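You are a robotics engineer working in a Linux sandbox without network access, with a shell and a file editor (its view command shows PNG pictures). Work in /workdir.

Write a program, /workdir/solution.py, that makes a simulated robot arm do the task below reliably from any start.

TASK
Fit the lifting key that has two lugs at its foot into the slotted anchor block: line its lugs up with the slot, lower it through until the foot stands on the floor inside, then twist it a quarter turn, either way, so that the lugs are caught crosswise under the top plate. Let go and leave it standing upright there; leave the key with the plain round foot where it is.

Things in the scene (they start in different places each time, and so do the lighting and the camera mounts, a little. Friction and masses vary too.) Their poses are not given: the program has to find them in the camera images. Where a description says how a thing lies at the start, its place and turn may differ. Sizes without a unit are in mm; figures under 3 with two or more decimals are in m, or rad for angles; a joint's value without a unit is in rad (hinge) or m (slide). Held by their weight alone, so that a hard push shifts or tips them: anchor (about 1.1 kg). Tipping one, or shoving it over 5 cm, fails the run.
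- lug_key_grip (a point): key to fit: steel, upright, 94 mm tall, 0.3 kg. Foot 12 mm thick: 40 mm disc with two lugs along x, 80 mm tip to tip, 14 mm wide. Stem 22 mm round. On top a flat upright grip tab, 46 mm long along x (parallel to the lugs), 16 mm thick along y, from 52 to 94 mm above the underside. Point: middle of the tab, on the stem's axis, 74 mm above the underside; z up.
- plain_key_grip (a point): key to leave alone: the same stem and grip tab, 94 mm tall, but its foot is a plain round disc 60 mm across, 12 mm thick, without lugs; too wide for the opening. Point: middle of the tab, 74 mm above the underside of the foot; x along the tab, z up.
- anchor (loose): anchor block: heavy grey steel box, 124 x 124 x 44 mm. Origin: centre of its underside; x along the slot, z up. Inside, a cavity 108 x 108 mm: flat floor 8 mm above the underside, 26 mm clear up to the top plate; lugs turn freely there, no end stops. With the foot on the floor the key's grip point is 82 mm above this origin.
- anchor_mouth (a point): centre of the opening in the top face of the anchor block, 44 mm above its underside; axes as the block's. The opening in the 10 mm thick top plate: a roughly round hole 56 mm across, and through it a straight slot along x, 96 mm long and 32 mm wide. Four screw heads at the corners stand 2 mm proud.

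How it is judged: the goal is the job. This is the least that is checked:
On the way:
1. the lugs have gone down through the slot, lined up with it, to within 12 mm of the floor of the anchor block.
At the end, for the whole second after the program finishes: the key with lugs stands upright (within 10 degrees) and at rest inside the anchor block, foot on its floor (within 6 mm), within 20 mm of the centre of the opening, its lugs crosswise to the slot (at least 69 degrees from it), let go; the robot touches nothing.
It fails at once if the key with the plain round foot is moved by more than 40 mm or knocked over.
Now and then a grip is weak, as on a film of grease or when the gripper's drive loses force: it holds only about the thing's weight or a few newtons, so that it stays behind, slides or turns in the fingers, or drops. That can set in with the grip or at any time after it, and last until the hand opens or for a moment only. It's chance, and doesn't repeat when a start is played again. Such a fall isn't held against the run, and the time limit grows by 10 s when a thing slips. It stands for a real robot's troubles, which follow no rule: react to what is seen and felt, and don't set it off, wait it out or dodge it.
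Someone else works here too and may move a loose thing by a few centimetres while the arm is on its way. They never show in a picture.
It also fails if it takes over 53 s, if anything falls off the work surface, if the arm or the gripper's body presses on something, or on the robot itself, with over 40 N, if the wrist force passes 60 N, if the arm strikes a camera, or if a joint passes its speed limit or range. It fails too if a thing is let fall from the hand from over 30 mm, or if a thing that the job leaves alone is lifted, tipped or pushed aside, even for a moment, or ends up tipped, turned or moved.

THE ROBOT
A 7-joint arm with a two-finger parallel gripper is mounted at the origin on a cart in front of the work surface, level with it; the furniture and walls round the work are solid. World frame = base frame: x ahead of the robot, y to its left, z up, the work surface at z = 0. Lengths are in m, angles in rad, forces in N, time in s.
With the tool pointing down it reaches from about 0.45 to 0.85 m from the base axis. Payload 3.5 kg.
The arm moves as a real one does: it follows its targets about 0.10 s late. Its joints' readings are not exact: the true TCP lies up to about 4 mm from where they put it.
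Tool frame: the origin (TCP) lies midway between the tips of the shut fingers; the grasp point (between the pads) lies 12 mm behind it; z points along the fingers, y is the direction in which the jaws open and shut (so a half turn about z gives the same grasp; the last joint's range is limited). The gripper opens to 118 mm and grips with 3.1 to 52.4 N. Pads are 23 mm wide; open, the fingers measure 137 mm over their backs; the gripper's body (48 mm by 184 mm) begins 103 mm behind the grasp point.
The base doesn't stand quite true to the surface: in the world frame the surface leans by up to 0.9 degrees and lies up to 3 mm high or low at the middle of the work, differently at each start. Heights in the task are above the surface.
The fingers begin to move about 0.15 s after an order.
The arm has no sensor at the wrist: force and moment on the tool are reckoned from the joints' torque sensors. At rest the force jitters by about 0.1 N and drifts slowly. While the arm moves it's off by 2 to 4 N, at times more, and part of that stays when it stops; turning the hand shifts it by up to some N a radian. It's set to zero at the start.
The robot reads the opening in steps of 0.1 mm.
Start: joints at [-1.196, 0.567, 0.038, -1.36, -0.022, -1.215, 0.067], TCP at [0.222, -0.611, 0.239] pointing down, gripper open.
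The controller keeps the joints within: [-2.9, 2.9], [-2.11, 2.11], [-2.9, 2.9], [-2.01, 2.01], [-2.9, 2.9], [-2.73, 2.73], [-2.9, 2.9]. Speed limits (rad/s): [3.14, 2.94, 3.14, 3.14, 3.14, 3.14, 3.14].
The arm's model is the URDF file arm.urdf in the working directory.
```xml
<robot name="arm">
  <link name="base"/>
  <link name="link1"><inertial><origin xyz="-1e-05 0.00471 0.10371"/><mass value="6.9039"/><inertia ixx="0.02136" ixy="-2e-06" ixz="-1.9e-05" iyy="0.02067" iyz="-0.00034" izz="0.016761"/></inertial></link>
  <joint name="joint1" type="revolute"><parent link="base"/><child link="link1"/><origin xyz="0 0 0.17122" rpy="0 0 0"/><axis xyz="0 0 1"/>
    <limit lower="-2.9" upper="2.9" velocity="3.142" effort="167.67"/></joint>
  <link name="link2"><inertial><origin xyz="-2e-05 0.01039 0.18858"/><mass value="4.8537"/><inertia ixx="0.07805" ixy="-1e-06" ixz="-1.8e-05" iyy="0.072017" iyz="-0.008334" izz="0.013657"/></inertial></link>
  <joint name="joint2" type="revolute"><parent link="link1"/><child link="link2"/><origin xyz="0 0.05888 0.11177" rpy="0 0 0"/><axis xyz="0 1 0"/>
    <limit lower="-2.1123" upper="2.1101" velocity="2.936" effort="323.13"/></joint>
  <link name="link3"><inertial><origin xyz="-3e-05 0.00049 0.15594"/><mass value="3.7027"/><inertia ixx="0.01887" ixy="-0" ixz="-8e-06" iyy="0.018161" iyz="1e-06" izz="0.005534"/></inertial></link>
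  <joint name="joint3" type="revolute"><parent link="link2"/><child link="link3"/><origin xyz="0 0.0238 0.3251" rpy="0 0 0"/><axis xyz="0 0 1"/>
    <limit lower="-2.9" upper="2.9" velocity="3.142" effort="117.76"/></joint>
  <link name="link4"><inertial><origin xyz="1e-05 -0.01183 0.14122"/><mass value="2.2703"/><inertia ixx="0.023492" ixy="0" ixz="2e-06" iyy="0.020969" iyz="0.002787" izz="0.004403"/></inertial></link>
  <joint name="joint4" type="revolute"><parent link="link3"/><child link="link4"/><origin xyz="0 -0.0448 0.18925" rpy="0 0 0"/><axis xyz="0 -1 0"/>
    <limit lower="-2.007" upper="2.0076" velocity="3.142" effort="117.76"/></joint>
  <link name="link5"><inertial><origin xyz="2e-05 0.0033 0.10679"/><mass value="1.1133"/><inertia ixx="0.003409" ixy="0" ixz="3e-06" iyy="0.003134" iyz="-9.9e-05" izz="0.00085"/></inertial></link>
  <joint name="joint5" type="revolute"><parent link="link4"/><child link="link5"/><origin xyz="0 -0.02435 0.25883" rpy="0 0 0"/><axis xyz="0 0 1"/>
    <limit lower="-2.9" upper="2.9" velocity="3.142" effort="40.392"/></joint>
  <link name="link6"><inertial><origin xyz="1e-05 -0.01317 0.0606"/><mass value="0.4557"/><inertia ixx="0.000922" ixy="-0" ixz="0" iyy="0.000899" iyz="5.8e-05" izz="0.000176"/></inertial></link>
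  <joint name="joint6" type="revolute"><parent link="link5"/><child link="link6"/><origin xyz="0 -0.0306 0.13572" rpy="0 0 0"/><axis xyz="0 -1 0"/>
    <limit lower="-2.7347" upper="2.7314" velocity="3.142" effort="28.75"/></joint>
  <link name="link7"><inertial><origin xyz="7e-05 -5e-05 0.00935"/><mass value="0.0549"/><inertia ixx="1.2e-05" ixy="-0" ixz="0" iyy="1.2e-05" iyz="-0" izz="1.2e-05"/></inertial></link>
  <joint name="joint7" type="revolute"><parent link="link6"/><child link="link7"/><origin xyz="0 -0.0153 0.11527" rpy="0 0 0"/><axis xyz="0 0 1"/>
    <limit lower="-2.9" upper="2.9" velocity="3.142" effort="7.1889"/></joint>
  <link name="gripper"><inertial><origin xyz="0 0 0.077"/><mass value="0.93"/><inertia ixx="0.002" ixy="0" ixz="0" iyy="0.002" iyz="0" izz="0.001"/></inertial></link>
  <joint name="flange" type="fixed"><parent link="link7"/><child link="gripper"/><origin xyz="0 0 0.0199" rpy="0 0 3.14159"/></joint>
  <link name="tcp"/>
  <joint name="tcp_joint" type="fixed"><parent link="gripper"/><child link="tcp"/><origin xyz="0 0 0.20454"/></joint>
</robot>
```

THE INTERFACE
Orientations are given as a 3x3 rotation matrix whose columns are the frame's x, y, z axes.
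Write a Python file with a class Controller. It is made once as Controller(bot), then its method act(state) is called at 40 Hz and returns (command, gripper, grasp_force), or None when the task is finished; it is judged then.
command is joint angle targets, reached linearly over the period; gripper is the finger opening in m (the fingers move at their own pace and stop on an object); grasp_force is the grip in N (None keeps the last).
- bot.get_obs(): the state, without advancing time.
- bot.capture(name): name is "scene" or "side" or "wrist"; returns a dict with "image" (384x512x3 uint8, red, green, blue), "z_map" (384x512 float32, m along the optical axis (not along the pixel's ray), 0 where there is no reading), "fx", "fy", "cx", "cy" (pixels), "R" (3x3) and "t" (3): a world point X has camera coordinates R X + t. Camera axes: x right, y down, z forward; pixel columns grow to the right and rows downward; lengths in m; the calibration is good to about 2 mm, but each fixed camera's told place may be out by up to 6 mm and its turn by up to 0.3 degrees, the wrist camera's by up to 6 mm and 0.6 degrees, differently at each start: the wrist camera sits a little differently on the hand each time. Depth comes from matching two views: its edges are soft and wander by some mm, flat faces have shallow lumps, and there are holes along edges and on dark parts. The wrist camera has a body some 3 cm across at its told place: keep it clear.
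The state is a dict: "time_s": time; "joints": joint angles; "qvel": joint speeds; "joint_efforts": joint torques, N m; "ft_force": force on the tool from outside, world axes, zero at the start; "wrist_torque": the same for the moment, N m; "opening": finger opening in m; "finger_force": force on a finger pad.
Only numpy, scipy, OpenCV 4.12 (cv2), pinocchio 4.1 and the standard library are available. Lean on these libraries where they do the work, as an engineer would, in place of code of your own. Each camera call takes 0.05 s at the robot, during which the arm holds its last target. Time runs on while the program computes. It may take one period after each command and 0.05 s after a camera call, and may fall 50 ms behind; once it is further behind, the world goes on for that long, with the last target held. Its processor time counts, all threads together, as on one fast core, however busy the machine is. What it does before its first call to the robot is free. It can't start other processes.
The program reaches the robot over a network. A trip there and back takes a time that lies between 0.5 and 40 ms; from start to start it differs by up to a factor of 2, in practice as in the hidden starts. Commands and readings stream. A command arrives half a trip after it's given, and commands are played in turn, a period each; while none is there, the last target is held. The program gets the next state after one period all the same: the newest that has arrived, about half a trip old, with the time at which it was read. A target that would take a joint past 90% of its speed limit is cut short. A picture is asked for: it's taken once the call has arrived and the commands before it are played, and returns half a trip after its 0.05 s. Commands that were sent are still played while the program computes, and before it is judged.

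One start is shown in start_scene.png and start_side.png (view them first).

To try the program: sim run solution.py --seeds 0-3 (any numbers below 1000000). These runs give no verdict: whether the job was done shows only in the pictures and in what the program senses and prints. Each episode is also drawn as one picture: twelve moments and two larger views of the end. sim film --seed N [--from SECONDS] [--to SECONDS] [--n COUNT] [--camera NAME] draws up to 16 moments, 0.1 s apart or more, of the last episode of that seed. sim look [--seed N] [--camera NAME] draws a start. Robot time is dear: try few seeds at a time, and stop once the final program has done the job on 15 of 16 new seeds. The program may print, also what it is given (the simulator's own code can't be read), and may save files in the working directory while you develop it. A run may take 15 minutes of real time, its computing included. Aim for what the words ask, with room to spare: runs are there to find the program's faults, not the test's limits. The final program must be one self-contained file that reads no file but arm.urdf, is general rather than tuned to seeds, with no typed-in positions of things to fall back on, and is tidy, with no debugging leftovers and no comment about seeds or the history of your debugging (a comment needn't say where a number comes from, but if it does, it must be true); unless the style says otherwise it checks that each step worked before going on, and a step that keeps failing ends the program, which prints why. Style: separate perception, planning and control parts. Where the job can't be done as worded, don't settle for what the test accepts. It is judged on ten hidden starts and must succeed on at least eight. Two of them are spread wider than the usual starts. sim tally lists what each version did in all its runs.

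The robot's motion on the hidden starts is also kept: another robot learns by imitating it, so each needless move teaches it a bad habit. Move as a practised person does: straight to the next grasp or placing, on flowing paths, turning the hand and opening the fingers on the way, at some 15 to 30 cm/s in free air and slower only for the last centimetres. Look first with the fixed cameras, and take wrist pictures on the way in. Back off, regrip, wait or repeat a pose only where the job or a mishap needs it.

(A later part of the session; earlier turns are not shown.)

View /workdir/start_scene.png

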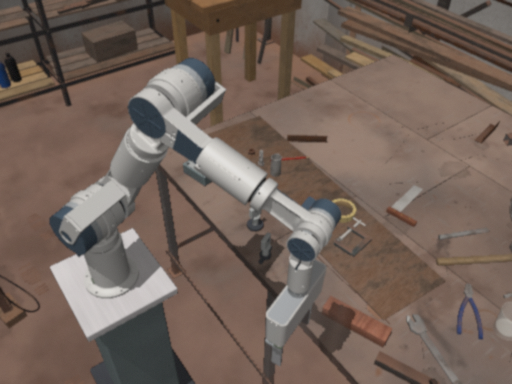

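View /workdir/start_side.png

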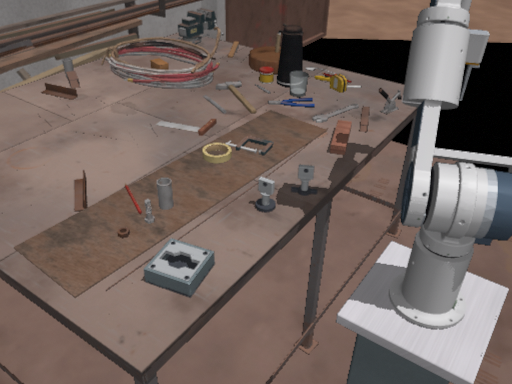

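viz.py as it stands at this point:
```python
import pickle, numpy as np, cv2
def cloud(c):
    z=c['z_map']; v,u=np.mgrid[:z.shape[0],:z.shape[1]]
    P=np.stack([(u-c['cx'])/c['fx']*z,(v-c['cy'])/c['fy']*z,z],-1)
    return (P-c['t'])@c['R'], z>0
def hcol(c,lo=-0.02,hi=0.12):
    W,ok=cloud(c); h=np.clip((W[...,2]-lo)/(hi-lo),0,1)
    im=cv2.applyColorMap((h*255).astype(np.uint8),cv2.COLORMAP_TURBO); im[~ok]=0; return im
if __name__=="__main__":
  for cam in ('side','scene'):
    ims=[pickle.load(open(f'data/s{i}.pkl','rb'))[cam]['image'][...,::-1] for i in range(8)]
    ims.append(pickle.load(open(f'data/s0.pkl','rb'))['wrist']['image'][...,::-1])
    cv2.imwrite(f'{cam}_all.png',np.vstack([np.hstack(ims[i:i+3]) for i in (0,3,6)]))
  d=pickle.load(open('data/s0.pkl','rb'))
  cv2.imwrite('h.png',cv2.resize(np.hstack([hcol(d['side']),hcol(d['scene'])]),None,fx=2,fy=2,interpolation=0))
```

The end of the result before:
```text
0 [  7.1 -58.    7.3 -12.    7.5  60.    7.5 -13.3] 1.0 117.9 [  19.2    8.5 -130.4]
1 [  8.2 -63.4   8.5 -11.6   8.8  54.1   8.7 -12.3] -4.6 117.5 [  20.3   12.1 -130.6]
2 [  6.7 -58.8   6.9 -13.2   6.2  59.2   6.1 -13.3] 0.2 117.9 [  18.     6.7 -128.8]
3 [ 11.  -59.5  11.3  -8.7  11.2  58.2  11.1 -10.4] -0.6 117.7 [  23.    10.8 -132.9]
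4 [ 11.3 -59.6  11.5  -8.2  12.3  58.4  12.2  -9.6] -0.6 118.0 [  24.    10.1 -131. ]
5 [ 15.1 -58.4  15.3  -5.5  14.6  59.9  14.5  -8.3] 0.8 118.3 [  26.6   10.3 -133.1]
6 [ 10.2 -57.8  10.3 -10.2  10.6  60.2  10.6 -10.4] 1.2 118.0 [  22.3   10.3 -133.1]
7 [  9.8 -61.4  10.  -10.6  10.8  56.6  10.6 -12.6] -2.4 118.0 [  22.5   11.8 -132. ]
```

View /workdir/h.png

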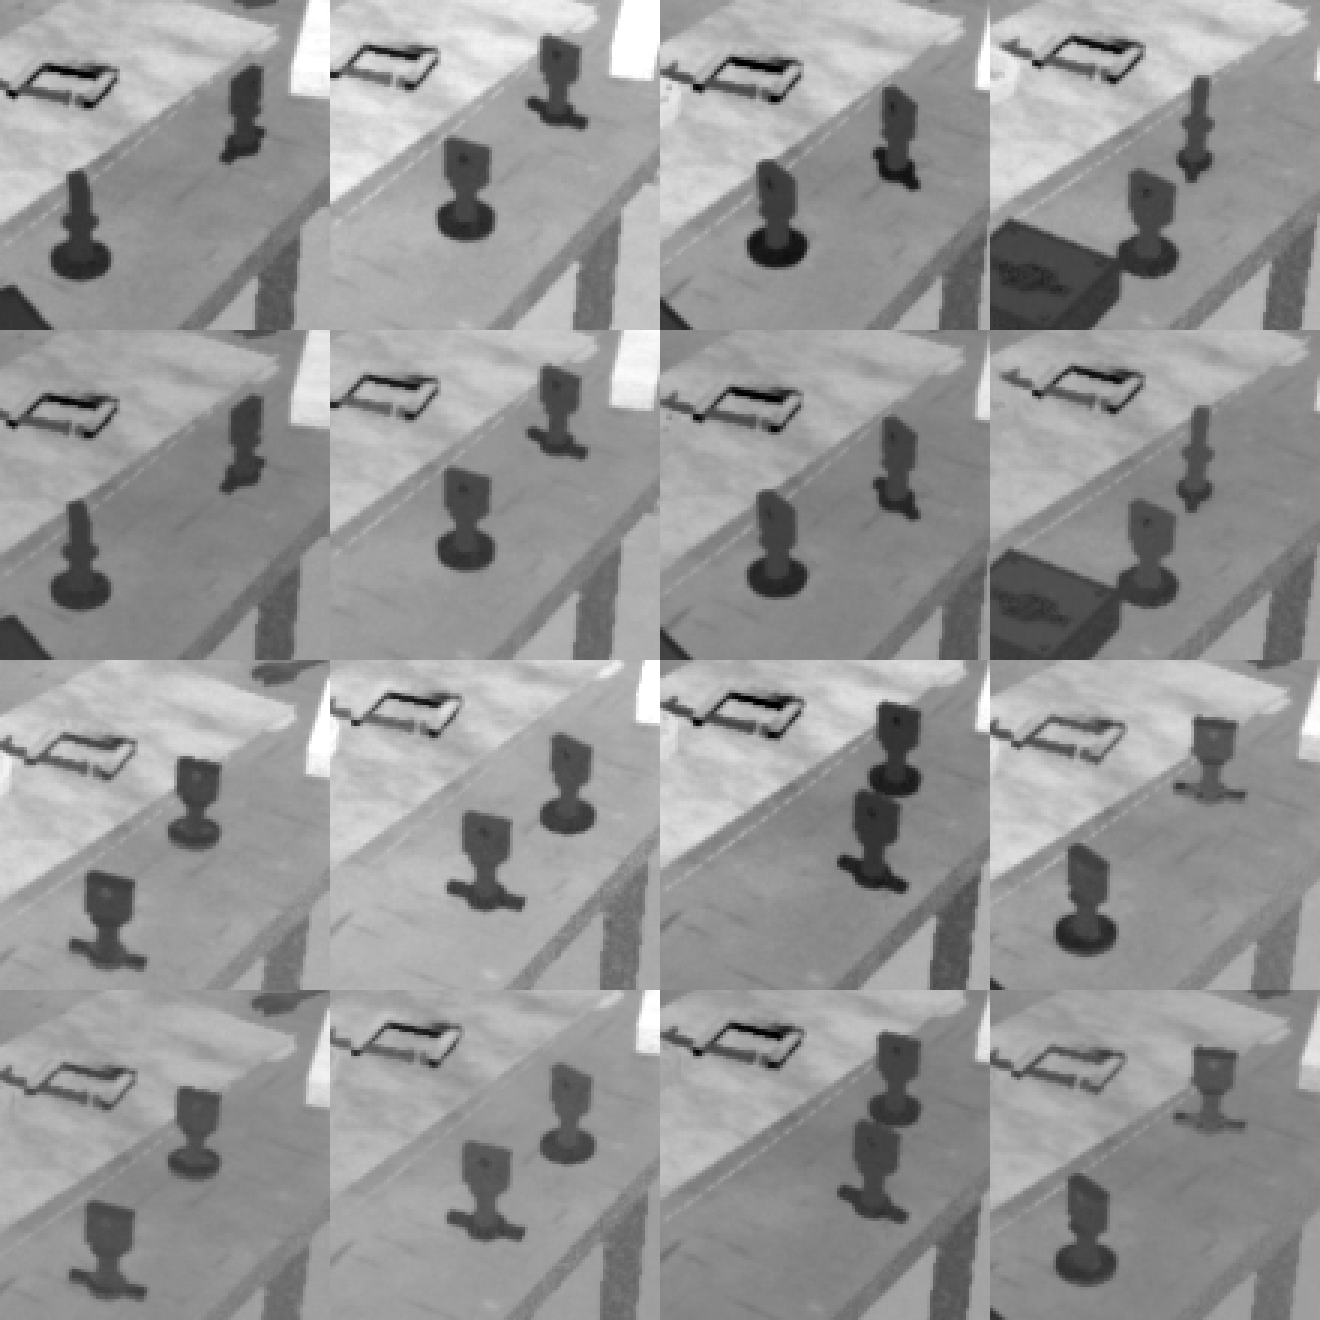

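```bash
cd /workdir; cat > solution.py <<'E'
"""Fit the lugged lifting key into the slotted anchor block and twist it a quarter turn.

PERCEPTION  finds the keys and the anchor by fitting their known shapes to the pictures.
PLANNING    turns those poses into hand poses, routes and smooth overlapping strokes.
CONTROL     runs the steps, watches the grip and the force, and recovers from mishaps.

Units are m, rad, N and s. A key's frame has its origin at the centre of the foot's
underside, x along the lugs and z up the stem.
"""
from collections import deque

import cv2
import numpy as np
import pinocchio as pin
from scipy.optimize import least_squares
from scipy.spatial import cKDTree

cv2.setNumThreads(1)

KEY_HEIGHT = 0.094
GRIP_HEIGHT = 0.074
TAB_LENGTH = 0.046
TAB_THICKNESS = 0.016
ANCHOR_HALF = 0.062
ANCHOR_HEIGHT = 0.044
ANCHOR_FLOOR = 0.008
PLATE_THICKNESS = 0.010
PAD_SETBACK = 0.012          # from the TCP back to the grasp point
FINGER_HALF_WIDTH = 0.0105
UP = np.array([0.0, 0.0, 1.0])
FLIP = np.diag([1.0, -1.0, -1.0])    # the hand pointing down at zero yaw


def upright(position, yaw):
    return pin.SE3(pin.rpy.rpyToMatrix(0.0, 0.0, float(yaw)), np.array(position, float))


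def yaw_of(pose):
    return np.arctan2(pose.rotation[1, 0], pose.rotation[0, 0])


def tilt_of(pose):
    return np.arccos(np.clip(pose.rotation[2, 2], -1.0, 1.0))


def wrap(angle, period):
    return (angle + period / 2) % period - period / 2


def in_frame(pose, points):
    return (points - pose.translation) @ pose.rotation


def from_frame(pose, points):
    return points @ pose.rotation.T + pose.translation


def gap(points, place):
    """Horizontal distance."""
    return np.hypot(points[..., 0] - place[0], points[..., 1] - place[1])


# ======================================================================================
# PERCEPTION
# ======================================================================================

# Boxes are (half length, half width, bottom, top); cylinders are (radius, bottom, top).
TAB = (TAB_LENGTH / 2, TAB_THICKNESS / 2, 0.052, KEY_HEIGHT)
STEM, COLLAR = (0.011, 0.0, 0.052), (0.015, 0.047, 0.052)
LUG_KEY = {"boxes": [TAB, (0.040, 0.007, 0.0, 0.012)], "cylinders": [STEM, COLLAR, (0.020, 0.0, 0.012)]}
PLAIN_KEY = {"boxes": [TAB], "cylinders": [STEM, COLLAR, (0.030, 0.0, 0.012)]}
KEY_MIDDLE = np.array([0.0, 0.0, KEY_HEIGHT / 2])
WORK_RADII = (0.38, 0.90)


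def intersect(a, b):
    """Signed distance to the intersection of two shapes that are bounded at right angles."""
    return np.hypot(np.maximum(a, 0), np.maximum(b, 0)) + np.minimum(np.maximum(a, b), 0)


def key_distance(points, shape=LUG_KEY):
    """Signed distance from points in the key's frame to its surface."""
    x, y, z = np.abs(points[:, 0]), np.abs(points[:, 1]), points[:, 2]
    radius = np.hypot(x, y)
    parts = [(intersect(x - hx, y - hy), low, high) for hx, hy, low, high in shape["boxes"]]
    parts += [(radius - r, low, high) for r, low, high in shape["cylinders"]]
    return np.min([intersect(side, np.maximum(low - z, z - high)) for side, low, high in parts], axis=0)


def plate_distance(x, y):
    """Signed distance to the outline of the anchor's top plate, seen from above."""
    x, y = np.abs(x), np.abs(y)
    opening = np.minimum(np.hypot(x, y) - 0.028, intersect(x - 0.048, y - 0.016))
    return np.maximum(intersect(x - ANCHOR_HALF, y - ANCHOR_HALF), -opening)


def on_anchor(anchor, points, margin=0.005):
    x, y, z = in_frame(anchor, points).T
    within = np.maximum(np.abs(x), np.abs(y)) < ANCHOR_HALF + margin
    solid = (plate_distance(x, y) < margin) & (z < ANCHOR_HEIGHT + margin)
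    return within & (solid | (z < ANCHOR_FLOOR + margin))


def _key_core():
    grid = np.mgrid[-0.04:0.0401:0.004, -0.02:0.0201:0.004, 0.003:KEY_HEIGHT:0.005].reshape(3, -1).T
    return grid[key_distance(grid) < -0.002]


KEY_CORE = _key_core()


def thin(points, count):
    return points[:: len(points) // count + 1]


class View:
    """One picture as world points, with the plane of the work surface fitted to it."""

    def __init__(self, picture, step=1, shift=np.zeros(3)):
        self.image = picture["image"][::step, ::step]
        self.depth = picture["z_map"][::step, ::step]
        self.focal = np.array([picture["fx"], picture["fy"]]) / step
        self.centre = np.array([picture["cx"], picture["cy"]]) / step
        self.camera = pin.SE3(np.array(picture["R"], float), np.array(picture["t"], float)).inverse()
        self.camera.translation = self.camera.translation + shift
        rows, columns = np.indices(self.depth.shape)
        rays = np.dstack([(columns - self.centre[0]) / self.focal[0],
                          (rows - self.centre[1]) / self.focal[1], np.ones(self.depth.shape)])
        self.points = from_frame(self.camera, (rays * self.depth[..., None]).reshape(-1, 3))
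        self.valid = self.depth.ravel() > 0
        radius = gap(self.points, (0, 0))
        self.in_reach = (radius > WORK_RADII[0]) & (radius < WORK_RADII[1]) & (self.points[:, 0] > 0.2)
        self.plane = self._fit_surface()
        self.height = self.points[:, 2] - self.surface(self.points)

    def _fit_surface(self):
        points = thin(self.points[self.valid & self.in_reach & (np.abs(self.points[:, 2]) < 0.03)], 2000)
        plane = np.zeros(3)
        for band in (0.012, 0.006, 0.004, 0.003):
            if len(points) < 100:
                break
            terms = np.c_[points[:, :2], np.ones(len(points))]
            plane = np.linalg.lstsq(terms, points[:, 2], rcond=None)[0]
            points = points[np.abs(terms @ plane - points[:, 2]) < band]
        return plane

    def surface(self, points):
        return points[..., :2] @ self.plane[:2] + self.plane[2]

    def project(self, points):
        local = in_frame(self.camera, points)
        return local[..., :2] / local[..., 2:] * self.focal + self.centre

    def pixel_index(self, points):
        """Index of the pixel that each point falls on, and whether it has a reading."""
        u, v = np.rint(self.project(points)).astype(int).T
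        rows, columns = self.depth.shape
        inside = (u >= 0) & (u < columns) & (v >= 0) & (v < rows)
        index = np.where(inside, v * columns + u, 0)
        return index, inside & self.valid[index]

    def tolerance(self, place):
        """How far a depth reading near this place may stray from the true surface."""
        return 0.002 + 0.004 * np.linalg.norm(place - self.camera.translation)

    def tall_points(self):
        """Points on things tall enough to be in the way of the carried key."""
        return thin(self.points[self.valid & self.in_reach & (self.height > 0.05) & (self.height < 0.15)], 1500)


class WristCamera:
    """The wrist camera's mounting, corrected by where it sees the hand's own fingers."""

    def __init__(self, picture, tool):
        view = View(picture)
        self.tool_in_camera = view.camera.actInv(tool)
        x, y, z = in_frame(tool, view.points[view.valid]).T
        fingers = (z > -0.05) & (z < -0.012) & (np.abs(x) < 0.025) & (np.abs(y) < 0.08)
        faces = []
        for finger in (fingers & (y > 0), fingers & (y < 0)):
            if finger.sum() > 100:
                front = np.percentile(x[finger], 85)
                faces.append((front, np.median(y[finger & (x < front - 0.004) & (x > front - 0.016)])))
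        self.error = np.zeros(3)
        if len(faces) == 2:
            self.error[:2] = np.mean(faces, axis=0) - (FINGER_HALF_WIDTH, 0.0)

    def view(self, picture, opening):
        """The picture without the hand in it, and the hand's pose when it was taken."""
        camera = pin.SE3(np.array(picture["R"], float), np.array(picture["t"], float)).inverse()
        tool = camera * self.tool_in_camera
        view = View(picture, step=2, shift=-tool.rotation @ self.error)
        x, y, z = in_frame(tool, view.points).T
        beyond_pad = np.abs(y) - opening / 2
        fingers = (z < 0.006) & (np.abs(x) < 0.016) & (beyond_pad > -0.002) & (beyond_pad < 0.018)
        hand = (view.valid & (fingers | (z < -0.07))).reshape(view.depth.shape)
        view.valid &= cv2.dilate(hand.astype(np.uint8), np.ones((3, 3), np.uint8)).ravel() == 0
        return view, tool


def clusters(points, cell=0.006):
    """Split points into groups that stand apart when seen from above."""
    if len(points) == 0:
        return []
    i, j = ((points[:, :2] - points[:, :2].min(axis=0)) / cell).astype(int).T
    grid = np.zeros((i.max() + 1, j.max() + 1), np.uint8)
    grid[i, j] = 1
    count, labels = cv2.connectedComponents(cv2.dilate(grid, np.ones((2, 2), np.uint8)))
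    groups = (points[labels[i, j] == label] for label in range(1, count))
    return [group for group in groups if len(group) >= 25]


def plate_labels(view, places, level, band):
    """For horizontal places: 1 where a face is seen at this level, -1 where the camera
    sees past that level, 0 where the view is blocked."""
    index, seen = view.pixel_index(np.c_[places, view.surface(places) + level])
    above = view.height[index] - level
    return seen * np.where(above > band, 0.0, np.where(above > -band, 1.0, -1.0))


def find_anchor(view, near=None):
    """Pose of the anchor, searched for round a former pose or else everywhere in reach."""
    cell, half = 0.004, 20
    if near is None:
        corner, size = np.array([0.2, -0.8]), (190, 400)
        yaws = np.arange(0.0, np.pi, np.pi / 18)
    else:
        corner, size = near.translation[:2] - 0.16, (81, 81)
        yaws = yaw_of(near) + np.linspace(-0.6, 0.6, 7)
    places = corner + cell * np.indices(size).reshape(2, -1).T
    labels = plate_labels(view, places, ANCHOR_HEIGHT, 0.009).reshape(size).astype(np.float32)
    u, v = cell * np.mgrid[-half:half + 1, -half:half + 1]
    matches = []
    for yaw in yaws:
        distance = plate_distance(u * np.cos(yaw) + v * np.sin(yaw), v * np.cos(yaw) - u * np.sin(yaw))
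        template = np.where(distance < 0, 1.0, np.where(distance < 0.016, -1.0, 0.0)).astype(np.float32)
        _, score, _, (j, i) = cv2.minMaxLoc(cv2.matchTemplate(labels, template, cv2.TM_CCORR))
        matches.append((score, *(corner + cell * (np.array([i, j]) + half)), yaw))
    return refine_anchor(view, np.array(max(matches)[1:]))


def refine_anchor(view, guess):
    """Fit x, y and yaw of the plate's outline; None unless the picture bears it out."""
    close = view.valid & (gap(view.points, guess) < ANCHOR_HALF)
    heights = view.height[close & (np.abs(view.height - ANCHOR_HEIGHT) < 0.009)]
    if len(heights) < 100:
        return None
    level = np.median(heights)
    local = np.mgrid[-0.072:0.072:0.0022, -0.072:0.072:0.0022, 0:1].reshape(3, -1).T
    local = local[np.abs(plate_distance(local[:, 0], local[:, 1])) < 0.009]
    places = from_frame(upright([*guess[:2], 0.0], guess[2]), local)[:, :2]
    labels = plate_labels(view, places, level, view.tolerance(np.r_[guess[:2], level]))
    seen = labels != 0
    if seen.mean() < 0.4:
        return None
    places, labels = places[seen], labels[seen]

    def residual(change):
        x, y, yaw = guess + change
        u, v = (places - (x, y)).T
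        distance = plate_distance(u * np.cos(yaw) + v * np.sin(yaw), v * np.cos(yaw) - u * np.sin(yaw))
        return np.tanh(distance / 0.002) + labels

    fit = least_squares(residual, np.zeros(3), x_scale=[0.002, 0.002, 0.04], ftol=1e-3, max_nfev=12)
    if np.mean(np.abs(fit.fun) < 1) < 0.85:
        return None
    x, y, yaw = guess + fit.x
    return upright([x, y, view.surface(np.array([x, y])) + level - ANCHOR_HEIGHT], yaw)


def part_corners(shape):
    """Corner points of each convex part of a key."""
    angles = np.linspace(0, 2 * np.pi, 16, endpoint=False)
    parts = [[(sx * hx, sy * hy, z) for sx in (-1, 1) for sy in (-1, 1) for z in ends]
             for hx, hy, *ends in shape["boxes"]]
    parts += [[(r * np.cos(a), r * np.sin(a), z) for a in angles for z in ends]
              for r, *ends in shape["cylinders"]]
    return [np.array(part) for part in parts]


def match_silhouette(view, base, shape):
    """Best (score, yaw) of a key's silhouette standing near base. Steel is less red than
    the work surface, in shadow too, so the match is made on the ratio of blue to red."""
    half, slack, fine = 32, 5, 4
    middle = np.rint(view.project(base + KEY_MIDDLE))
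    size = (2 * (half + slack) + 1,) * 2
    patch = cv2.getRectSubPix(np.ascontiguousarray(view.image), size, tuple(middle)).astype(np.float32) + 8
    steel = np.log(patch[..., 2] / patch[..., 0])
    steel = np.clip(steel, np.median(steel), np.percentile(steel, 97))
    parts = part_corners(shape)
    matches = []
    for yaw in np.arange(0.0, np.pi, np.pi / 18):
        canvas = np.zeros(((2 * half + 1) * fine,) * 2, np.uint8)
        for part in parts:
            pixels = (view.project(from_frame(upright(base, yaw), part)) - middle + half + 0.5) * fine
            cv2.fillConvexPoly(canvas, cv2.convexHull(pixels.astype(np.int32)), 255)
        template = cv2.resize(canvas, None, fx=1 / fine, fy=1 / fine, interpolation=cv2.INTER_AREA)
        surround = cv2.dilate(template, np.ones((11, 11), np.uint8))
        scores = cv2.matchTemplate(steel, template.astype(np.float32), cv2.TM_CCOEFF_NORMED, mask=surround)
        matches.append((np.nan_to_num(scores).max(), yaw))
    return max(matches)


def survey_keys(view):
    """Rough poses of the standing keys in a fixed camera's view, the likeliest to have lugs first."""
    found = []
    tall = view.valid & view.in_reach & (view.height > 0.055) & (view.height < 0.15)
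    for group in clusters(view.points[tall]):
        top = np.percentile(group[:, 2] - view.surface(group), 97)
        if abs(top - KEY_HEIGHT) > 0.016 or np.ptp(group[:, :2], axis=0).max() > 0.09:
            continue
        place = np.median(group[:, :2], axis=0)
        base = np.r_[place, view.surface(place)]
        (lugged, yaw), (plain, _) = (match_silhouette(view, base, shape) for shape in (LUG_KEY, PLAIN_KEY))
        found.append((max(lugged, plain), lugged - plain, upright(base, yaw)))
    best_two = sorted(found, key=lambda item: -item[0])[:2]
    return [pose for score, _, pose in sorted(best_two, key=lambda item: -item[1]) if score > 0.5]


def refine_key(points, pose, free=(0, 1, 2, 3, 4, 5), steps=15):
    """Fit the key's surface to the points, moving it only along the free axes (3 to 5 are turns)."""
    local = in_frame(pose, points) - KEY_MIDDLE
    free = list(free)

    def move(values):
        change = np.zeros(6)
        change[free] = values
        return pin.SE3(pin.exp3(change[3:] * 0.03), change[:3] * 0.001)

    fit = least_squares(lambda values: key_distance(in_frame(move(values), local) + KEY_MIDDLE) / 0.002,
                        np.zeros(len(free)), loss="cauchy", x_scale=4.0, ftol=2e-3, max_nfev=steps)
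    middle = pin.SE3(np.eye(3), KEY_MIDDLE)
    return pose * middle * move(fit.x) * middle.inverse()


def misfit(points, pose, shape=LUG_KEY):
    return np.minimum(np.abs(key_distance(in_frame(pose, points), shape)), 0.008).mean()


def key_support(view, pose):
    """Share of a key at this pose that the picture shows, less what it contradicts; at most 1."""
    core = from_frame(pose, KEY_CORE)
    index, seen = view.pixel_index(core)
    if seen.mean() < 0.3:
        return 0.0
    core, index = core[seen], index[seen]
    shown = np.abs(key_distance(in_frame(pose, view.points[index]))) < view.tolerance(pose.translation)
    seen_through = ~shown & (view.depth.ravel()[index] > in_frame(view.camera, core)[:, 2])
    return shown.mean() - 2 * seen_through.mean()


def loose_points(view, anchor, place, radius):
    """Points round a place that belong neither to the work surface nor to the anchor."""
    points = view.points[view.valid & (view.height > 0.007) & (view.height < 0.25)
                         & (gap(view.points, place) < radius)]
    return points[~on_anchor(anchor, points)]


def standing_guess(points):
    """Pose of a standing key from the top face of its tab."""
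    top = np.percentile(points[:, 2], 97)
    face = points[points[:, 2] > top - 0.005]
    centre, (length, width), degrees = cv2.minAreaRect((face[:, :2] * 1000).astype(np.float32))
    yaw = np.radians(degrees) + (0.0 if length > width else np.pi / 2)
    return upright([centre[0] / 1000, centre[1] / 1000, top - KEY_HEIGHT], yaw)


def fallen_guesses(points, count=5):
    """The likeliest poses of a key that may lean or lie any way."""
    sample, middle = thin(points, 100), points.mean(axis=0) - 0.006 * UP
    guesses = []
    for tilt in np.radians([25, 55, 85]):
        for heading in np.arange(0, 2 * np.pi, np.pi / 6):
            for spin in np.arange(0, np.pi, np.pi / 4):
                rotation = pin.rpy.rpyToMatrix(0.0, tilt, heading) @ pin.rpy.rpyToMatrix(0.0, 0.0, spin)
                guesses.append(pin.SE3(rotation, middle - rotation @ KEY_MIDDLE))
    return sorted(guesses, key=lambda pose: misfit(sample, pose))[:count]


def find_key(view, anchor, near, radius, fallen=False):
    """Pose of the lugged key within a radius of a former pose, or None."""
    groups = [thin(group, 350) for group in clusters(loose_points(view, anchor, near.translation, radius))
              if 0.03 < np.ptp(group[:, :2], axis=0).max() < 0.16]
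    former_middle = near.act(KEY_MIDDLE)
    for points in sorted(groups, key=lambda group: gap(group.mean(axis=0), former_middle))[:4]:
        guesses = [standing_guess(points)]
        if fallen:
            guesses += [near] + fallen_guesses(points)
        best_support, best = 0.6, None
        for guess in guesses:
            pose = refine_key(points, guess)
            support = key_support(view, pose)
            if support > best_support:
                best_support, best = support, pose
            if best_support > 0.9:
                break
        if best is not None and misfit(points, best) < misfit(points, best, PLAIN_KEY) + 0.0002:
            return best
    return None


def find_held_key(view, anchor, expected):
    """Pose of the key between the pads, where it can only slide and swing; None if unclear."""
    points = loose_points(view, anchor, expected.act(KEY_MIDDLE), 0.09)
    points = thin(points[np.abs(in_frame(expected, points)[:, 1]) < 0.025], 350)
    if len(points) < 40:
        return None
    pivot = pin.SE3(np.eye(3), GRIP_HEIGHT * UP)
    best_support, best = 0.55, None
    for slide, swing in ((0, 0), (0.015, 0), (0.01, 0.3), (0.01, -0.3), (0.01, 0.7), (0.01, -0.7)):
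        guess = expected * pivot * pin.SE3(pin.rpy.rpyToMatrix(0.0, swing, 0.0), -slide * UP) * pivot.inverse()
        pose = refine_key(points, guess, free=(0, 1, 2, 4))
        support = key_support(view, pose)
        if support > best_support:
            best_support, best = support, pose
        if best_support > 0.8:
            break
    return best


def is_seated(key, anchor):
    """Whether the key stands on the anchor's floor, in its opening."""
    offset = anchor.actInv(key).translation
    return gap(offset, (0, 0)) < 0.016 and abs(offset[2] - ANCHOR_FLOOR) < 0.005 and tilt_of(key) < 0.14


def is_locked(key, anchor):
    return is_seated(key, anchor) and abs(wrap(yaw_of(key) - yaw_of(anchor), np.pi)) > np.radians(78)


# ======================================================================================
# PLANNING
# ======================================================================================
# A hand pose is the vector (x, y, z, yaw, pitch, roll, swivel). Zero pitch and roll point
# the fingers down; swivel is the angle of joint 3, which swings the elbow aside.

DT = 0.025
YAW, SWIVEL = 3, 6
FREE_SPEED = 0.28
TURN_SPEED = 1.5
RAMP = 0.4
WRIST_RANGE = 2.6            # how far joint 7 is planned to turn either way


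def hand_frame(pose):
    return pin.SE3(pin.rpy.rpyToMatrix(pose[5], pose[4], pose[YAW]) @ FLIP, pose[:3].copy())


def hand_pose(frame, like):
    """The pose vector of a tool frame, with its yaw and swivel following another pose."""
    roll, pitch, yaw = pin.rpy.matrixToRpy(frame.rotation @ FLIP)
    return np.r_[frame.translation, like[YAW] + wrap(yaw - like[YAW], 2 * np.pi), pitch, roll, like[SWIVEL]]


def with_swivel(pose):
    """Swing the elbow aside as far as it takes to reach a pose close to the base."""
    wrist = hand_frame(pose).act(-0.34 * UP)
    needed = np.interp(gap(wrist, (0, 0)), [0.42, 0.44, 0.465, 0.53], [-1.2, -0.9, -0.6, 0.0])
    return np.r_[pose[:SWIVEL], min(pose[SWIVEL], needed)]


class Arm:
    """Kinematics of the arm."""
    SOLVED = [0, 1, 3, 4, 5, 6]

    def __init__(self):
        self.model = pin.buildModelFromUrdf("arm.urdf")
        self.data = self.model.createData()
        self.tcp = self.model.getFrameId("tcp")
        self.limit = np.minimum(self.model.upperPositionLimit, -self.model.lowerPositionLimit) - 0.02

    def tool(self, joints):
        pin.framesForwardKinematics(self.model, self.data, np.asarray(joints, float))
        return self.data.oMf[self.tcp].copy()

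    def solve(self, pose, joints):
        """Joint angles for a pose, starting from joint angles close to them."""
        joints, frame = joints.copy(), hand_frame(pose)
        joints[2] = pose[SWIVEL]
        for _ in range(3):
            error = pin.log6(self.tool(joints).actInv(frame)).vector
            jacobian = pin.computeFrameJacobian(self.model, self.data, joints, self.tcp)[:, self.SOLVED]
            joints[self.SOLVED] += np.linalg.solve(jacobian.T @ jacobian + 1e-5 * np.eye(6), jacobian.T @ error)
        return joints

    def follow(self, start, goal, joints):
        """Joint angles at the end of a straight move."""
        for pose in np.linspace(start, goal, 7)[1:]:
            joints = self.solve(pose, joints)
        return joints

    def nearest_half_turn(self, frames, start, joints):
        """Of tool frames that serve equally, the pose reached with least turning within joint 7's range."""
        poses = [with_swivel(hand_pose(frame, start)) for frame in frames]
        poses.sort(key=lambda pose: abs(pose[YAW] - start[YAW]))
        for pose in poses:
            if abs(self.follow(start, pose, joints)[6]) < WRIST_RANGE:
                return pose
        return poses[-1]


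def half_turns(pose):
    return [pose, pose * upright(np.zeros(3), np.pi)]


def grasp_frame(key):
    """The tool frame that pinches the tab along the key's axis."""
    return key * pin.SE3(FLIP, (GRIP_HEIGHT - PAD_SETBACK) * UP)


def levelled(key):
    """A standing key's pose, without the slight lean that is only measurement noise."""
    if tilt_of(key) > 0.08:
        return key
    return upright(key.act(GRIP_HEIGHT * UP) - GRIP_HEIGHT * UP, yaw_of(key))


def backed_off(pose, distance):
    return np.r_[hand_frame(pose).act(-distance * UP), pose[3:]]


def raised(pose, distance):
    return pose + distance * np.eye(7)[2]


def bowed_path(change, early=np.zeros(3), late=np.zeros(3)):
    """A Bezier curve from zero to change, bowed by two offsets, in points of even spacing."""
    s = np.linspace(0, 1, 60)[:, None]
    path = s * change
    path[:, :3] += 3 * s * (1 - s) * ((1 - s) * early + s * late)
    along = np.r_[0, np.cumsum(np.linalg.norm(np.diff(path[:, :3], axis=0), axis=1) + 1e-9)]
    even = np.linspace(0, along[-1], len(path))
    return np.column_stack([np.interp(even, along, column) for column in path.T])


def path_length(path):
    return np.linalg.norm(np.diff(path[:, :3], axis=0), axis=1).sum()


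def route_round(start, goal, obstacles):
    """The shortest bowed path that keeps the carried key clear of the obstacles, or None.
    It never bows past its ends towards the robot, where the work surface stops."""
    wanted, least = 0.10, 0.075
    change = goal - start
    if len(obstacles) == 0:
        return bowed_path(change)
    tree = cKDTree(obstacles[:, :2])
    at_ends = 0.95 * tree.query([start[:2], goal[:2]])[0].min()
    wanted, least = min(wanted, at_ends), min(least, at_ends)
    aside = np.cross(change[:3], UP) / (gap(change, (0, 0)) + 1e-9)
    s = np.linspace(0, 1, 25)[:, None]
    early, late = np.mgrid[-0.12:0.241:0.03, -0.12:0.241:0.03].reshape(2, -1, 1, 1) * np.copysign(1, aside[0])
    routes = start[:2] + s * change[:2] + 3 * s * (1 - s) * ((1 - s) * early + s * late) * aside[:2]
    clearance = tree.query(routes, distance_upper_bound=0.15)[0].min(axis=1)
    cost = np.linalg.norm(np.diff(routes, axis=1), axis=2).sum(axis=1) + 5 * np.maximum(wanted - clearance, 0)
    cost[(clearance < least) | (routes[..., 0].min(axis=1) < min(start[0], goal[0]) - 0.001)] = np.inf
    best = np.argmin(cost)
    if np.isinf(cost[best]):
        return None
    return bowed_path(change, early[best, 0] * aside, late[best, 0] * aside)


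class Stroke:
    """One displacement along a path, at a steady speed between two smooth ramps."""

    def __init__(self, path, speed, ramp=RAMP, at_least=0.0):
        cruise = max(path_length(path) / speed, np.abs(path[-1, 3:]).max() / TURN_SPEED)
        self.duration = max(cruise + ramp if cruise > ramp else 2 * np.sqrt(cruise * ramp), at_least, DT)
        self.ramp = min(ramp, self.duration / 2)
        self.path, self.time = path, 0.0

    def _ramped(self, time):
        if time >= self.ramp:
            return time - self.ramp / 2
        return max(time / 2 - self.ramp / (2 * np.pi) * np.sin(np.pi * time / self.ramp), 0.0)

    def offset(self):
        cruise = self.duration - self.ramp
        share = np.clip((self._ramped(self.time) - self._ramped(self.time - cruise)) / cruise, 0, 1)
        place = share * (len(self.path) - 1)
        i = min(int(place), len(self.path) - 2)
        return self.path[i] + (place - i) * (self.path[i + 1] - self.path[i])


class Motion:
    """The commanded hand pose: a sum of strokes. Strokes may overlap, so that corners are
    rounded and corrections blend into the move under way."""

    def __init__(self, pose):
        self.hold(pose)

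    def hold(self, pose):
        self.origin, self.pose, self.goal = pose.copy(), pose.copy(), pose.copy()
        self.last_step = np.zeros(7)
        self.strokes = []

    def brake(self):
        """Give up the present goal and come smoothly to rest."""
        pose, step = self.pose, self.last_step
        self.hold(pose)
        stroke = Stroke(np.array([np.zeros(7), step * 0.2 / DT]), np.inf, ramp=0.2, at_least=0.4)
        stroke.time = stroke.duration / 2
        self.origin -= stroke.offset()
        self.goal = self.origin + stroke.path[-1]
        self.strokes = [stroke]

    def add(self, path, speed=FREE_SPEED, **timing):
        self.strokes.append(Stroke(path, speed, **timing))
        self.goal = self.goal + path[-1]

    def go(self, goal, speed=FREE_SPEED, **timing):
        self.add(np.array([np.zeros(7), goal - self.goal]), speed, **timing)

    def advance(self):
        for stroke in self.strokes:
            stroke.time += DT
        self.origin = self.origin + sum(s.path[-1] for s in self.strokes if s.time >= s.duration)
        self.strokes = [s for s in self.strokes if s.time < s.duration]
        pose = self.origin + sum(s.offset() for s in self.strokes)
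        self.last_step, self.pose = pose - self.pose, pose
        return pose

    def time_left(self):
        return max([s.duration - s.time for s in self.strokes], default=0.0)

    def distance_left(self):
        """Distance to the goal, with a turn counted as the travel of a lug's tip."""
        left = self.goal - self.pose
        return np.linalg.norm(left[:3]) + 0.04 * np.abs(left[3:6]).max()


# ======================================================================================
# CONTROL
# ======================================================================================

GRIP_FORCE = 22.0            # firm, yet the key slides in the pads before the wrist is overloaded
JAW_CLEARANCE = 0.044        # opening beyond the width of the thing to be gripped
HOVER = 0.065                # the final approach to a grasp starts this far back
CARRY_CLEARANCE = 0.024      # of the foot above the anchor's top
CONTACT_FORCE = 6.0
ARM_LAG = 0.15
MAX_ATTEMPTS = 6


class Mishap(Exception):
    """A step did not work; the job is taken up again from a fresh look."""


class Controller:
    def __init__(self, bot):
        self.bot = bot
        self.arm = Arm()
        self.job = self.run()
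        self.state = self.joints = self.motion = self.wrist = self.opening = None
        self.key = self.anchor = None        # latest known poses
        self.other_keys = []                 # tried if the first proves to have no lugs
        self.obstacles = np.empty((0, 3))
        self.in_hand = None                  # the key's pose in the tool frame while it is held
        self.lift_forces = deque(maxlen=12)

    def act(self, state):
        self.state = state
        self.lift_forces.append(state["ft_force"][2])
        try:
            next(self.job)
        except StopIteration:
            return None
        self.joints = np.clip(self.arm.solve(self.motion.advance(), self.joints), -self.arm.limit, self.arm.limit)
        return self.joints, self.opening, GRIP_FORCE

    # ---- the job: generators that yield once per control period ----

    def run(self):
        if not self.survey():
            print("Stopped: the fixed cameras do not show the anchor and a standing key.")
            return
        for attempt in range(MAX_ATTEMPTS):
            try:
                if attempt > 0:
                    yield from self.find_key_again()
                if not is_locked(self.key, self.anchor):
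                    yield from self.fit_key()
                print("Done: the key stands locked in the anchor.")
                return
            except Mishap as mishap:
                reason = mishap
                print(f"{self.state['time_s']:.1f} s: {reason}")
                yield from self.let_go_safely()
        print(f"Stopped after {MAX_ATTEMPTS} attempts: {reason}")

    def fit_key(self):
        yield from self.pick()
        if not is_seated(self.key, self.anchor):
            yield from self.carry()
            yield from self.insert()
        yield from self.twist()
        yield from self.release()
        yield from self.until(lambda: self.motion.time_left() < 0.05)
        self.look_at_key(0.1)
        if not is_locked(self.key, self.anchor):
            raise Mishap("the key is not seen locked in the anchor")

    def survey(self):
        self.joints, self.opening = np.array(self.state["joints"], float), self.state["opening"]
        tool = self.arm.tool(self.joints)
        self.motion = Motion(hand_pose(tool, np.r_[np.zeros(6), self.joints[2]]))
        self.wrist = WristCamera(self.bot.capture("wrist"), tool)
        keys = []
        for name in ("side", "scene"):
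            view = View(self.bot.capture(name))
            if self.anchor is None:
                self.anchor = find_anchor(view)
            keys += [key for key in survey_keys(view)
                     if all(gap(key.translation, known.translation) > 0.06 for known in keys)]
            self.obstacles = np.vstack([self.obstacles, view.tall_points()])
            if self.anchor is not None and len(keys) >= 2:
                break
        if self.anchor is None or not keys:
            return False
        self.key, *self.other_keys = keys
        return True

    def pick(self):
        """Go to the key, correcting the aim from wrist pictures on the way, and grip its tab."""
        self.opening = TAB_THICKNESS + JAW_CLEARANCE

        def hover(frames):
            return backed_off(self.arm.nearest_half_turn(frames, self.motion.goal, self.goal_joints()), HOVER)

        def aim():
            return hover([grasp_frame(key) for key in half_turns(levelled(self.key))])

        change = aim() - self.motion.goal
        self.motion.add(bowed_path(change, late=min(0.06, 0.2 * gap(change, (0, 0))) * UP))
        yield from self.close_in(lambda: self.look_at_key(0.11), aim, 0.010, "the key with lugs is not where it was")
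        self.motion.go(backed_off(self.motion.goal, -HOVER), speed=0.15)
        touched = yield from self.until_contact(lambda: self.motion.time_left() < 0.1, 2 * CONTACT_FORCE)
        if touched:
            raise Mishap("the fingers met something on their way to the tab")
        self.opening = 0.0
        yield from self.until(lambda: self.state["finger_force"] > 0.5 * GRIP_FORCE
                              or self.state["opening"] < TAB_THICKNESS + 0.001, timeout=1.2)
        yield from self.pause(0.05)
        if abs(self.state["opening"] - TAB_THICKNESS) > 0.004:
            raise Mishap("the fingers did not close on the tab")
        self.in_hand = grasp_frame(pin.SE3.Identity()).inverse()

    def carry(self):
        """Lift the key and bring it over the slot, round whatever stands in the way."""
        goal = self.over_slot()
        lifted = raised(self.motion.goal, max(goal[2] - self.motion.goal[2], CARRY_CLEARANCE))
        obstacles = self.obstacles[(gap(self.obstacles, self.key.translation) > 0.06)
                                   & (gap(self.obstacles, self.anchor.translation) > 0.09)]
        self.motion.go(lifted, speed=0.2)
        yield
        path = route_round(lifted, goal, obstacles)
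        if path is None:
            rise = obstacles[:, 2].max() - self.anchor.translation[2] - ANCHOR_HEIGHT
            path = bowed_path(goal - lifted, 2 * rise * UP, 2 * rise * UP)
        yield from self.until(lambda: lifted[2] - self.motion.pose[2] < 0.02)
        self.motion.add(path)

    def insert(self):
        """Line the lugs up with the slot and lower the key until its foot stands on the floor."""
        for _ in range(3):
            yield from self.close_in(self.look_at_slot, self.over_slot, 0.005,
                                     "the slot and the held key cannot be made out")
            yield from self.lower(CARRY_CLEARANCE + ANCHOR_HEIGHT - ANCHOR_FLOOR)
            if self.look_at_slot() and is_seated(self.key, self.anchor):
                return
            print(f"{self.state['time_s']:.1f} s: the foot is not on the anchor's floor; lining up again")
            self.motion.go(raised(self.motion.goal, self.over_slot()[2] - self.motion.goal[2]), speed=0.1)
            yield from self.until(lambda: self.motion.time_left() == 0)
        raise Mishap("the key does not go through the slot")

    def lower(self, distance):
        """Lower the held key by about this distance, the last of it slowly, until it stands."""
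        self.motion.go(raised(self.motion.goal, 0.004 - distance), speed=0.09)
        resting = np.median(self.lift_forces)
        if not (yield from self.until_contact(lambda: self.motion.time_left() < 0.2, CONTACT_FORCE, resting)):
            self.motion.go(raised(self.motion.goal, -0.007), speed=0.015, ramp=0.15)
            yield from self.until_contact(lambda: self.motion.time_left() == 0, CONTACT_FORCE, resting)

    def twist(self):
        """Turn the seated key crosswise to the slot, the way that suits joint 7."""
        start = self.motion.goal
        key = hand_frame(start) * self.in_hand
        turn = wrap(yaw_of(self.anchor) + np.pi / 2 - yaw_of(key), np.pi)
        turns = (turn, turn - np.copysign(np.pi, turn))
        turn = min(turns, key=lambda angle: abs(angle) + 0.3 * abs(self.joints[6] - angle)
                   + 10 * (abs(self.joints[6] - angle) > WRIST_RANGE))
        axis = upright(key.translation, 0.0)
        turned = axis * upright(np.zeros(3), turn) * axis.inverse() * hand_frame(start)
        self.motion.go(hand_pose(turned, start + turn * np.eye(7)[YAW]), ramp=0.3)
        force, torque = self.state["ft_force"].copy(), self.state["wrist_torque"][2]
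        while self.motion.time_left() > 0:
            yield from self.pause(DT)
            if np.linalg.norm(self.state["ft_force"] - force) > 25 or abs(self.state["wrist_torque"][2] - torque) > 1:
                raise Mishap("the key jams as it is turned")

    def release(self):
        """Open the fingers and draw them back off the tab."""
        self.key = hand_frame(self.motion.goal) * self.in_hand
        self.in_hand = None
        width = self.state["opening"]
        self.opening = width + JAW_CLEARANCE
        yield from self.until(lambda: self.state["opening"] > width + 0.004, timeout=1.0)
        self.motion.go(backed_off(self.motion.goal, HOVER), speed=0.2)

    # ---- recovery ----

    def let_go_safely(self):
        """After a mishap: stop, stand the key down if it is still held, and draw the hand clear."""
        self.motion.brake()
        if self.in_hand is not None:
            try:
                yield from self.until(lambda: self.motion.time_left() == 0)
                foot = hand_frame(self.motion.goal).act(self.in_hand.translation)
                self.motion.go(raised(self.motion.goal, self.anchor.translation[2] - foot[2] - 0.005), speed=0.04)
                yield from self.until_contact(lambda: self.motion.time_left() == 0, CONTACT_FORCE)
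                yield from self.release()
                return
            except Mishap as mishap:
                print(f"{self.state['time_s']:.1f} s: {mishap}")
                self.motion.brake()
        self.opening = TAB_THICKNESS + JAW_CLEARANCE
        yield from self.until(lambda: self.state["opening"] > TAB_THICKNESS + 0.01, timeout=1.0)
        clear = self.anchor.translation[2] + KEY_HEIGHT + 0.04
        self.motion.go(raised(self.motion.goal, max(clear - self.motion.goal[2], 0.0)), speed=0.2)

    def find_key_again(self):
        """Look for the key from where the hand is, then from above each place where it may be."""
        yield from self.until(lambda: self.motion.time_left() == 0)
        yield from self.pause(ARM_LAG)
        if self.look_at_key(0.2, fallen=True):
            return
        for place in [self.key] + self.other_keys:
            start = self.motion.goal
            lookout = np.r_[place.translation[:2], self.anchor.translation[2] + 0.22, start[YAW], 0, 0, start[SWIVEL]]
            self.motion.add(bowed_path(with_swivel(lookout) - start, early=0.04 * UP))
            yield from self.until(lambda: self.motion.time_left() == 0)
            self.key = place
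            if self.look_at_key(0.3, fallen=True):
                return
        raise Mishap("the key with lugs cannot be found")

    # ---- looking ----

    def wrist_view(self):
        """A wrist picture; brings the anchor's pose up to date if it is close by and shows."""
        view, tool = self.wrist.view(self.bot.capture("wrist"), self.state["opening"])
        anchor = find_anchor(view, self.anchor) if gap(tool.translation, self.anchor.translation) < 0.25 else None
        if anchor is not None:
            self.anchor = anchor
        return view, tool, anchor is not None

    def look_at_key(self, radius, fallen=False):
        view, _, _ = self.wrist_view()
        key = find_key(view, self.anchor, self.key, radius, fallen or tilt_of(self.key) > 0.2)
        if key is None:
            return False
        if not fallen:
            self.obstacles = self.obstacles[gap(self.obstacles, self.key.translation) > 0.06]
        tall = view.tall_points()
        self.obstacles = np.vstack([self.obstacles, thin(tall[gap(tall, key.translation) > 0.11], 200)])
        self.key = key
        return True

    def look_at_slot(self):
        """Measure the anchor and the held key in one picture, so that camera errors cancel."""
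        view, tool, anchor_seen = self.wrist_view()
        key = find_held_key(view, self.anchor, tool * self.in_hand)
        if key is not None:
            self.key, self.in_hand = key, tool.actInv(key)
        return anchor_seen and key is not None

    # ---- moving ----

    def goal_joints(self):
        return self.arm.follow(self.motion.pose, self.motion.goal, self.joints)

    def over_slot(self):
        """The hand pose that holds the key upright over the slot, lugs in line with it."""
        above = self.anchor * upright((ANCHOR_HEIGHT + CARRY_CLEARANCE) * UP, 0.0)
        frames = [key * self.in_hand.inverse() for key in half_turns(above)]
        return self.arm.nearest_half_turn(frames, self.motion.goal, self.goal_joints())

    def close_in(self, look, aim, tolerance, complaint):
        """Finish the move under way, looking once on the way and again as it ends. Returns,
        still moving, once a look confirms the aim."""
        if self.motion.distance_left() > 0.14:
            yield from self.until(lambda: self.motion.distance_left() < 0.13)
            if look():
                self.motion.go(aim(), speed=0.15, at_least=self.motion.time_left() - 0.1)
        misses = 0
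        for _ in range(6):
            yield from self.until(lambda: self.motion.distance_left() < 0.012)
            if look():
                change = aim() - self.motion.goal
                self.motion.go(self.motion.goal + change, speed=0.15, at_least=0.3)
                if np.linalg.norm(change[:3]) < tolerance and np.abs(change[3:6]).max() < 0.12:
                    return
            elif (misses := misses + 1) == 2:
                break
            yield from self.pause(0.2)
        raise Mishap(complaint)

    def until(self, finished, timeout=np.inf):
        """Let the motion run until a condition holds, watching that a held key stays held."""
        deadline = self.state["time_s"] + timeout
        while not finished() and self.state["time_s"] < deadline:
            yield
            if self.in_hand is not None and self.state["opening"] < 0.7 * TAB_THICKNESS:
                self.key = self.arm.tool(self.state["joints"]) * self.in_hand
                self.in_hand = None
                raise Mishap("the key slipped out of the fingers")

    def pause(self, seconds):
        yield from self.until(lambda: False, timeout=seconds - DT / 2)

    def until_contact(self, finished, threshold, resting=None):
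        """As until, but stops the hand where it is if it is pushed up. Returns whether it was."""
        if resting is None:
            resting = np.median(self.lift_forces)

        def pushed():
            return self.state["ft_force"][2] - resting > threshold

        yield from self.until(lambda: pushed() or finished())
        if pushed():
            height = self.arm.tool(self.state["joints"]).translation[2]
            self.motion.hold(raised(self.motion.pose, max(height + 0.0005 - self.motion.pose[2], 0.0)))
        return pushed()
E
cat > off.py <<'E'
import pickle,time,glob,numpy as np
from solution import *
np.set_printoptions(suppress=True,precision=4,linewidth=160)
f=lambda p: None if p is None else (p.translation, round(np.degrees(wrap(yaw_of(p),np.pi)),1), round(np.degrees(tilt_of(p)),1))
if __name__=="__main__":
  for i in range(8):
    s=pickle.load(open(f'data/s{i}.pkl','rb')); t=time.process_time(); v=View(s['side']); t1=time.process_time(); a=find_anchor(v); t2=time.process_time(); k=survey_keys(v); t3=time.process_time()
    print(i,f(a),[f(x) for x in k],np.diff([t,t1,t2,t3]))
    print('    ',[[round(float(match_silhouette(v,x.translation,sh)[0]),3) for sh in (LUG_KEY,PLAIN_KEY)] for x in k])
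  s=pickle.load(open(f'data/s1.pkl','rb')); arm=Arm(); t=time.process_time(); w=WristCamera(s['wrist'],arm.tool(s['state']['joints'])); print(w.error,time.process_time()-t)
  v=View(s['side']); a=find_anchor(v); k=survey_keys(v)[0]
  log,pics=pickle.load(open(sorted(glob.glob('data/ex_*'))[-1],'rb'))
  for n,st,c,p in pics:
    if n!='wrist': continue
    t=time.process_time(); v,tool=w.view(c,st['opening']); t1=time.process_time(); a2=find_anchor(v,a); t2=time.process_time()
    if st['opening']>.03: kk=find_key(v,a,k,.11); r=f(kk)
    else: kk=find_held_key(v,a2 or a,tool*grasp_frame(pin.SE3.Identity()).inverse()); r=kk and (tool.actInv(kk).translation,np.degrees(pin.rpy.matrixToRpy(FLIP@tool.actInv(kk).rotation)))
    print(r,kk and round(key_support(v,kk),2),f(a2),np.diff([t,t1,t2,time.process_time()]))
E
OMP_NUM_THREADS=1 OPENBLAS_NUM_THREADS=1 python3 off.py
```

```text
0 (array([ 0.4876,  0.1343, -0.0065]), np.float64(-26.9), np.float64(0.0)) [(array([ 0.4878, -0.3296, -0.0102]), np.float64(-90.0), np.float64(0.0)), (array([ 0.5138, -0.0536, -0.0071]), np.float64(-50.0), np.float64(0.0))] [0.0288 0.0258 0.1996]
     [[0.947, 0.841], [0.8, 0.959]]
1 (array([0.5156, 0.3862, 0.0009]), np.float64(25.3), np.float64(0.0)) [(array([ 0.503 , -0.3528,  0.0042]), np.float64(-10.0), np.float64(0.0)), (array([ 0.4851, -0.122 ,  0.0033]), np.float64(-10.0), np.float64(0.0))] [0.0157 0.0222 0.2011]
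     [[0.939, 0.858], [0.827, 0.948]]
2 (array([ 0.5196,  0.1684, -0.0055]), np.float64(-21.4), np.float64(0.0)) [(array([ 0.4987, -0.2598, -0.0101]), np.float64(-30.0), np.float64(0.0)), (array([ 0.5237, -0.0715, -0.0068]), np.float64(-20.0), np.float64(0.0))] [0.0183 0.0221 0.2157]
     [[0.948, 0.845], [0.78, 0.947]]
3 (array([0.4972, 0.0681, 0.0013]), np.float64(5.3), np.float64(0.0)) [(array([ 0.5098, -0.2285,  0.0049]), np.float64(-60.0), np.float64(0.0)), (array([ 0.4558, -0.0619,  0.0023]), np.float64(-20.0), np.float64(0.0))] [0.0085 0.0242 0.2099]
     [[0.897, 0.709], [0.72, 0.806]]
4 (array([ 0.5446,  0.1953, -0.0059]), np.float64(1.2), np.float64(0.0)) [(array([ 0.4846, -0.0363, -0.004 ]), np.float64(10.0), np.float64(0.0)), (array([ 0.5359, -0.2775, -0.0031]), np.float64(30.0), np.float64(0.0))] [0.0078 0.0213 0.2015]
     [[0.922, 0.802], [0.867, 0.943]]
5 (array([0.4999, 0.3663, 0.0008]), np.float64(-11.8), np.float64(0.0)) [(array([ 0.4702, -0.0856, -0.005 ]), np.float64(10.0), np.float64(0.0)), (array([ 0.4717, -0.253 , -0.0071]), np.float64(-20.0), np.float64(0.0))] [0.0085 0.0212 0.198 ]
     [[0.926, 0.792], [0.837, 0.945]]
6 (array([0.4907, 0.2209, 0.0041]), np.float64(-7.2), np.float64(0.0)) [(array([0.7511, 0.0815, 0.0084]), np.float64(-80.0), np.float64(0.0)), (array([ 0.5185, -0.3147,  0.0046]), np.float64(-10.0), np.float64(0.0))] [0.0094 0.0202 0.2062]
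     [[0.797, 0.75], [0.746, 0.795]]
7 (array([0.4971, 0.1691, 0.0029]), np.float64(-16.1), np.float64(0.0)) [(array([ 0.5392, -0.3326,  0.0001]), np.float64(20.0), np.float64(0.0)), (array([ 0.4914, -0.0364,  0.0018]), np.float64(-20.0), np.float64(0.0))] [0.0081 0.0248 0.2056]
     [[0.923, 0.824], [0.783, 0.943]]
[-0.002  -0.0046  0.    ] 0.01543699200000015
(array([ 0.5095, -0.363 ,  0.001 ]), np.float64(-8.8), np.float64(1.5)) 1.0 None [0.0042 0.0051 0.0087]
(array([ 0.5082, -0.3634,  0.0006]), np.float64(-9.0), np.float64(0.8)) 0.98 None [0.0037 0.005  0.0071]
(array([ 0.5084, -0.365 ,  0.0008]), np.float64(-10.2), np.float64(1.8)) 0.99 None [0.0033 0.0049 0.006 ]
(array([ 0.5092, -0.3638,  0.0007]), np.float64(-11.4), np.float64(0.9)) 0.97 None [0.0033 0.0048 0.0074]
(array([ 0.5093, -0.3647,  0.0007]), np.float64(-8.9), np.float64(1.1)) 0.97 None [0.0045 0.0046 0.0071]
(array([0.0026, 0.0001, 0.0648]), array([ 0.    ,  0.4996, -0.    ])) 0.98 None [0.0032 0.0047 0.0061]
(array([0.0025, 0.0001, 0.0648]), array([0.    , 0.6743, 0.    ])) 0.99 None [0.0031 0.0047 0.0063]
(array([ 0.0026, -0.0002,  0.0648]), array([ 0.    ,  0.5065, -0.    ])) 0.97 (array([ 0.5254,  0.3798, -0.0006]), np.float64(24.8), np.float64(0.0)) [0.0031 0.0089 0.0059]
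(array([ 0.0027, -0.0001,  0.0649]), array([0.    , 0.5631, 0.    ])) 0.99 (array([ 0.5246,  0.3808, -0.0003]), np.float64(25.5), np.float64(0.0)) [0.0032 0.0097 0.0068]
(array([0.0022, 0.    , 0.0647]), array([0.    , 0.8522, 0.    ])) 0.98 (array([ 0.5241,  0.3816, -0.0003]), np.float64(25.0), np.float64(0.0)) [0.003  0.0085 0.0061]
(array([ 0.0025, -0.0002,  0.0648]), array([ 0.    ,  0.6624, -0.    ])) 0.98 (array([ 0.5241,  0.3822, -0.0006]), np.float64(25.8), np.float64(0.0)) [0.0032 0.0083 0.0066]
```

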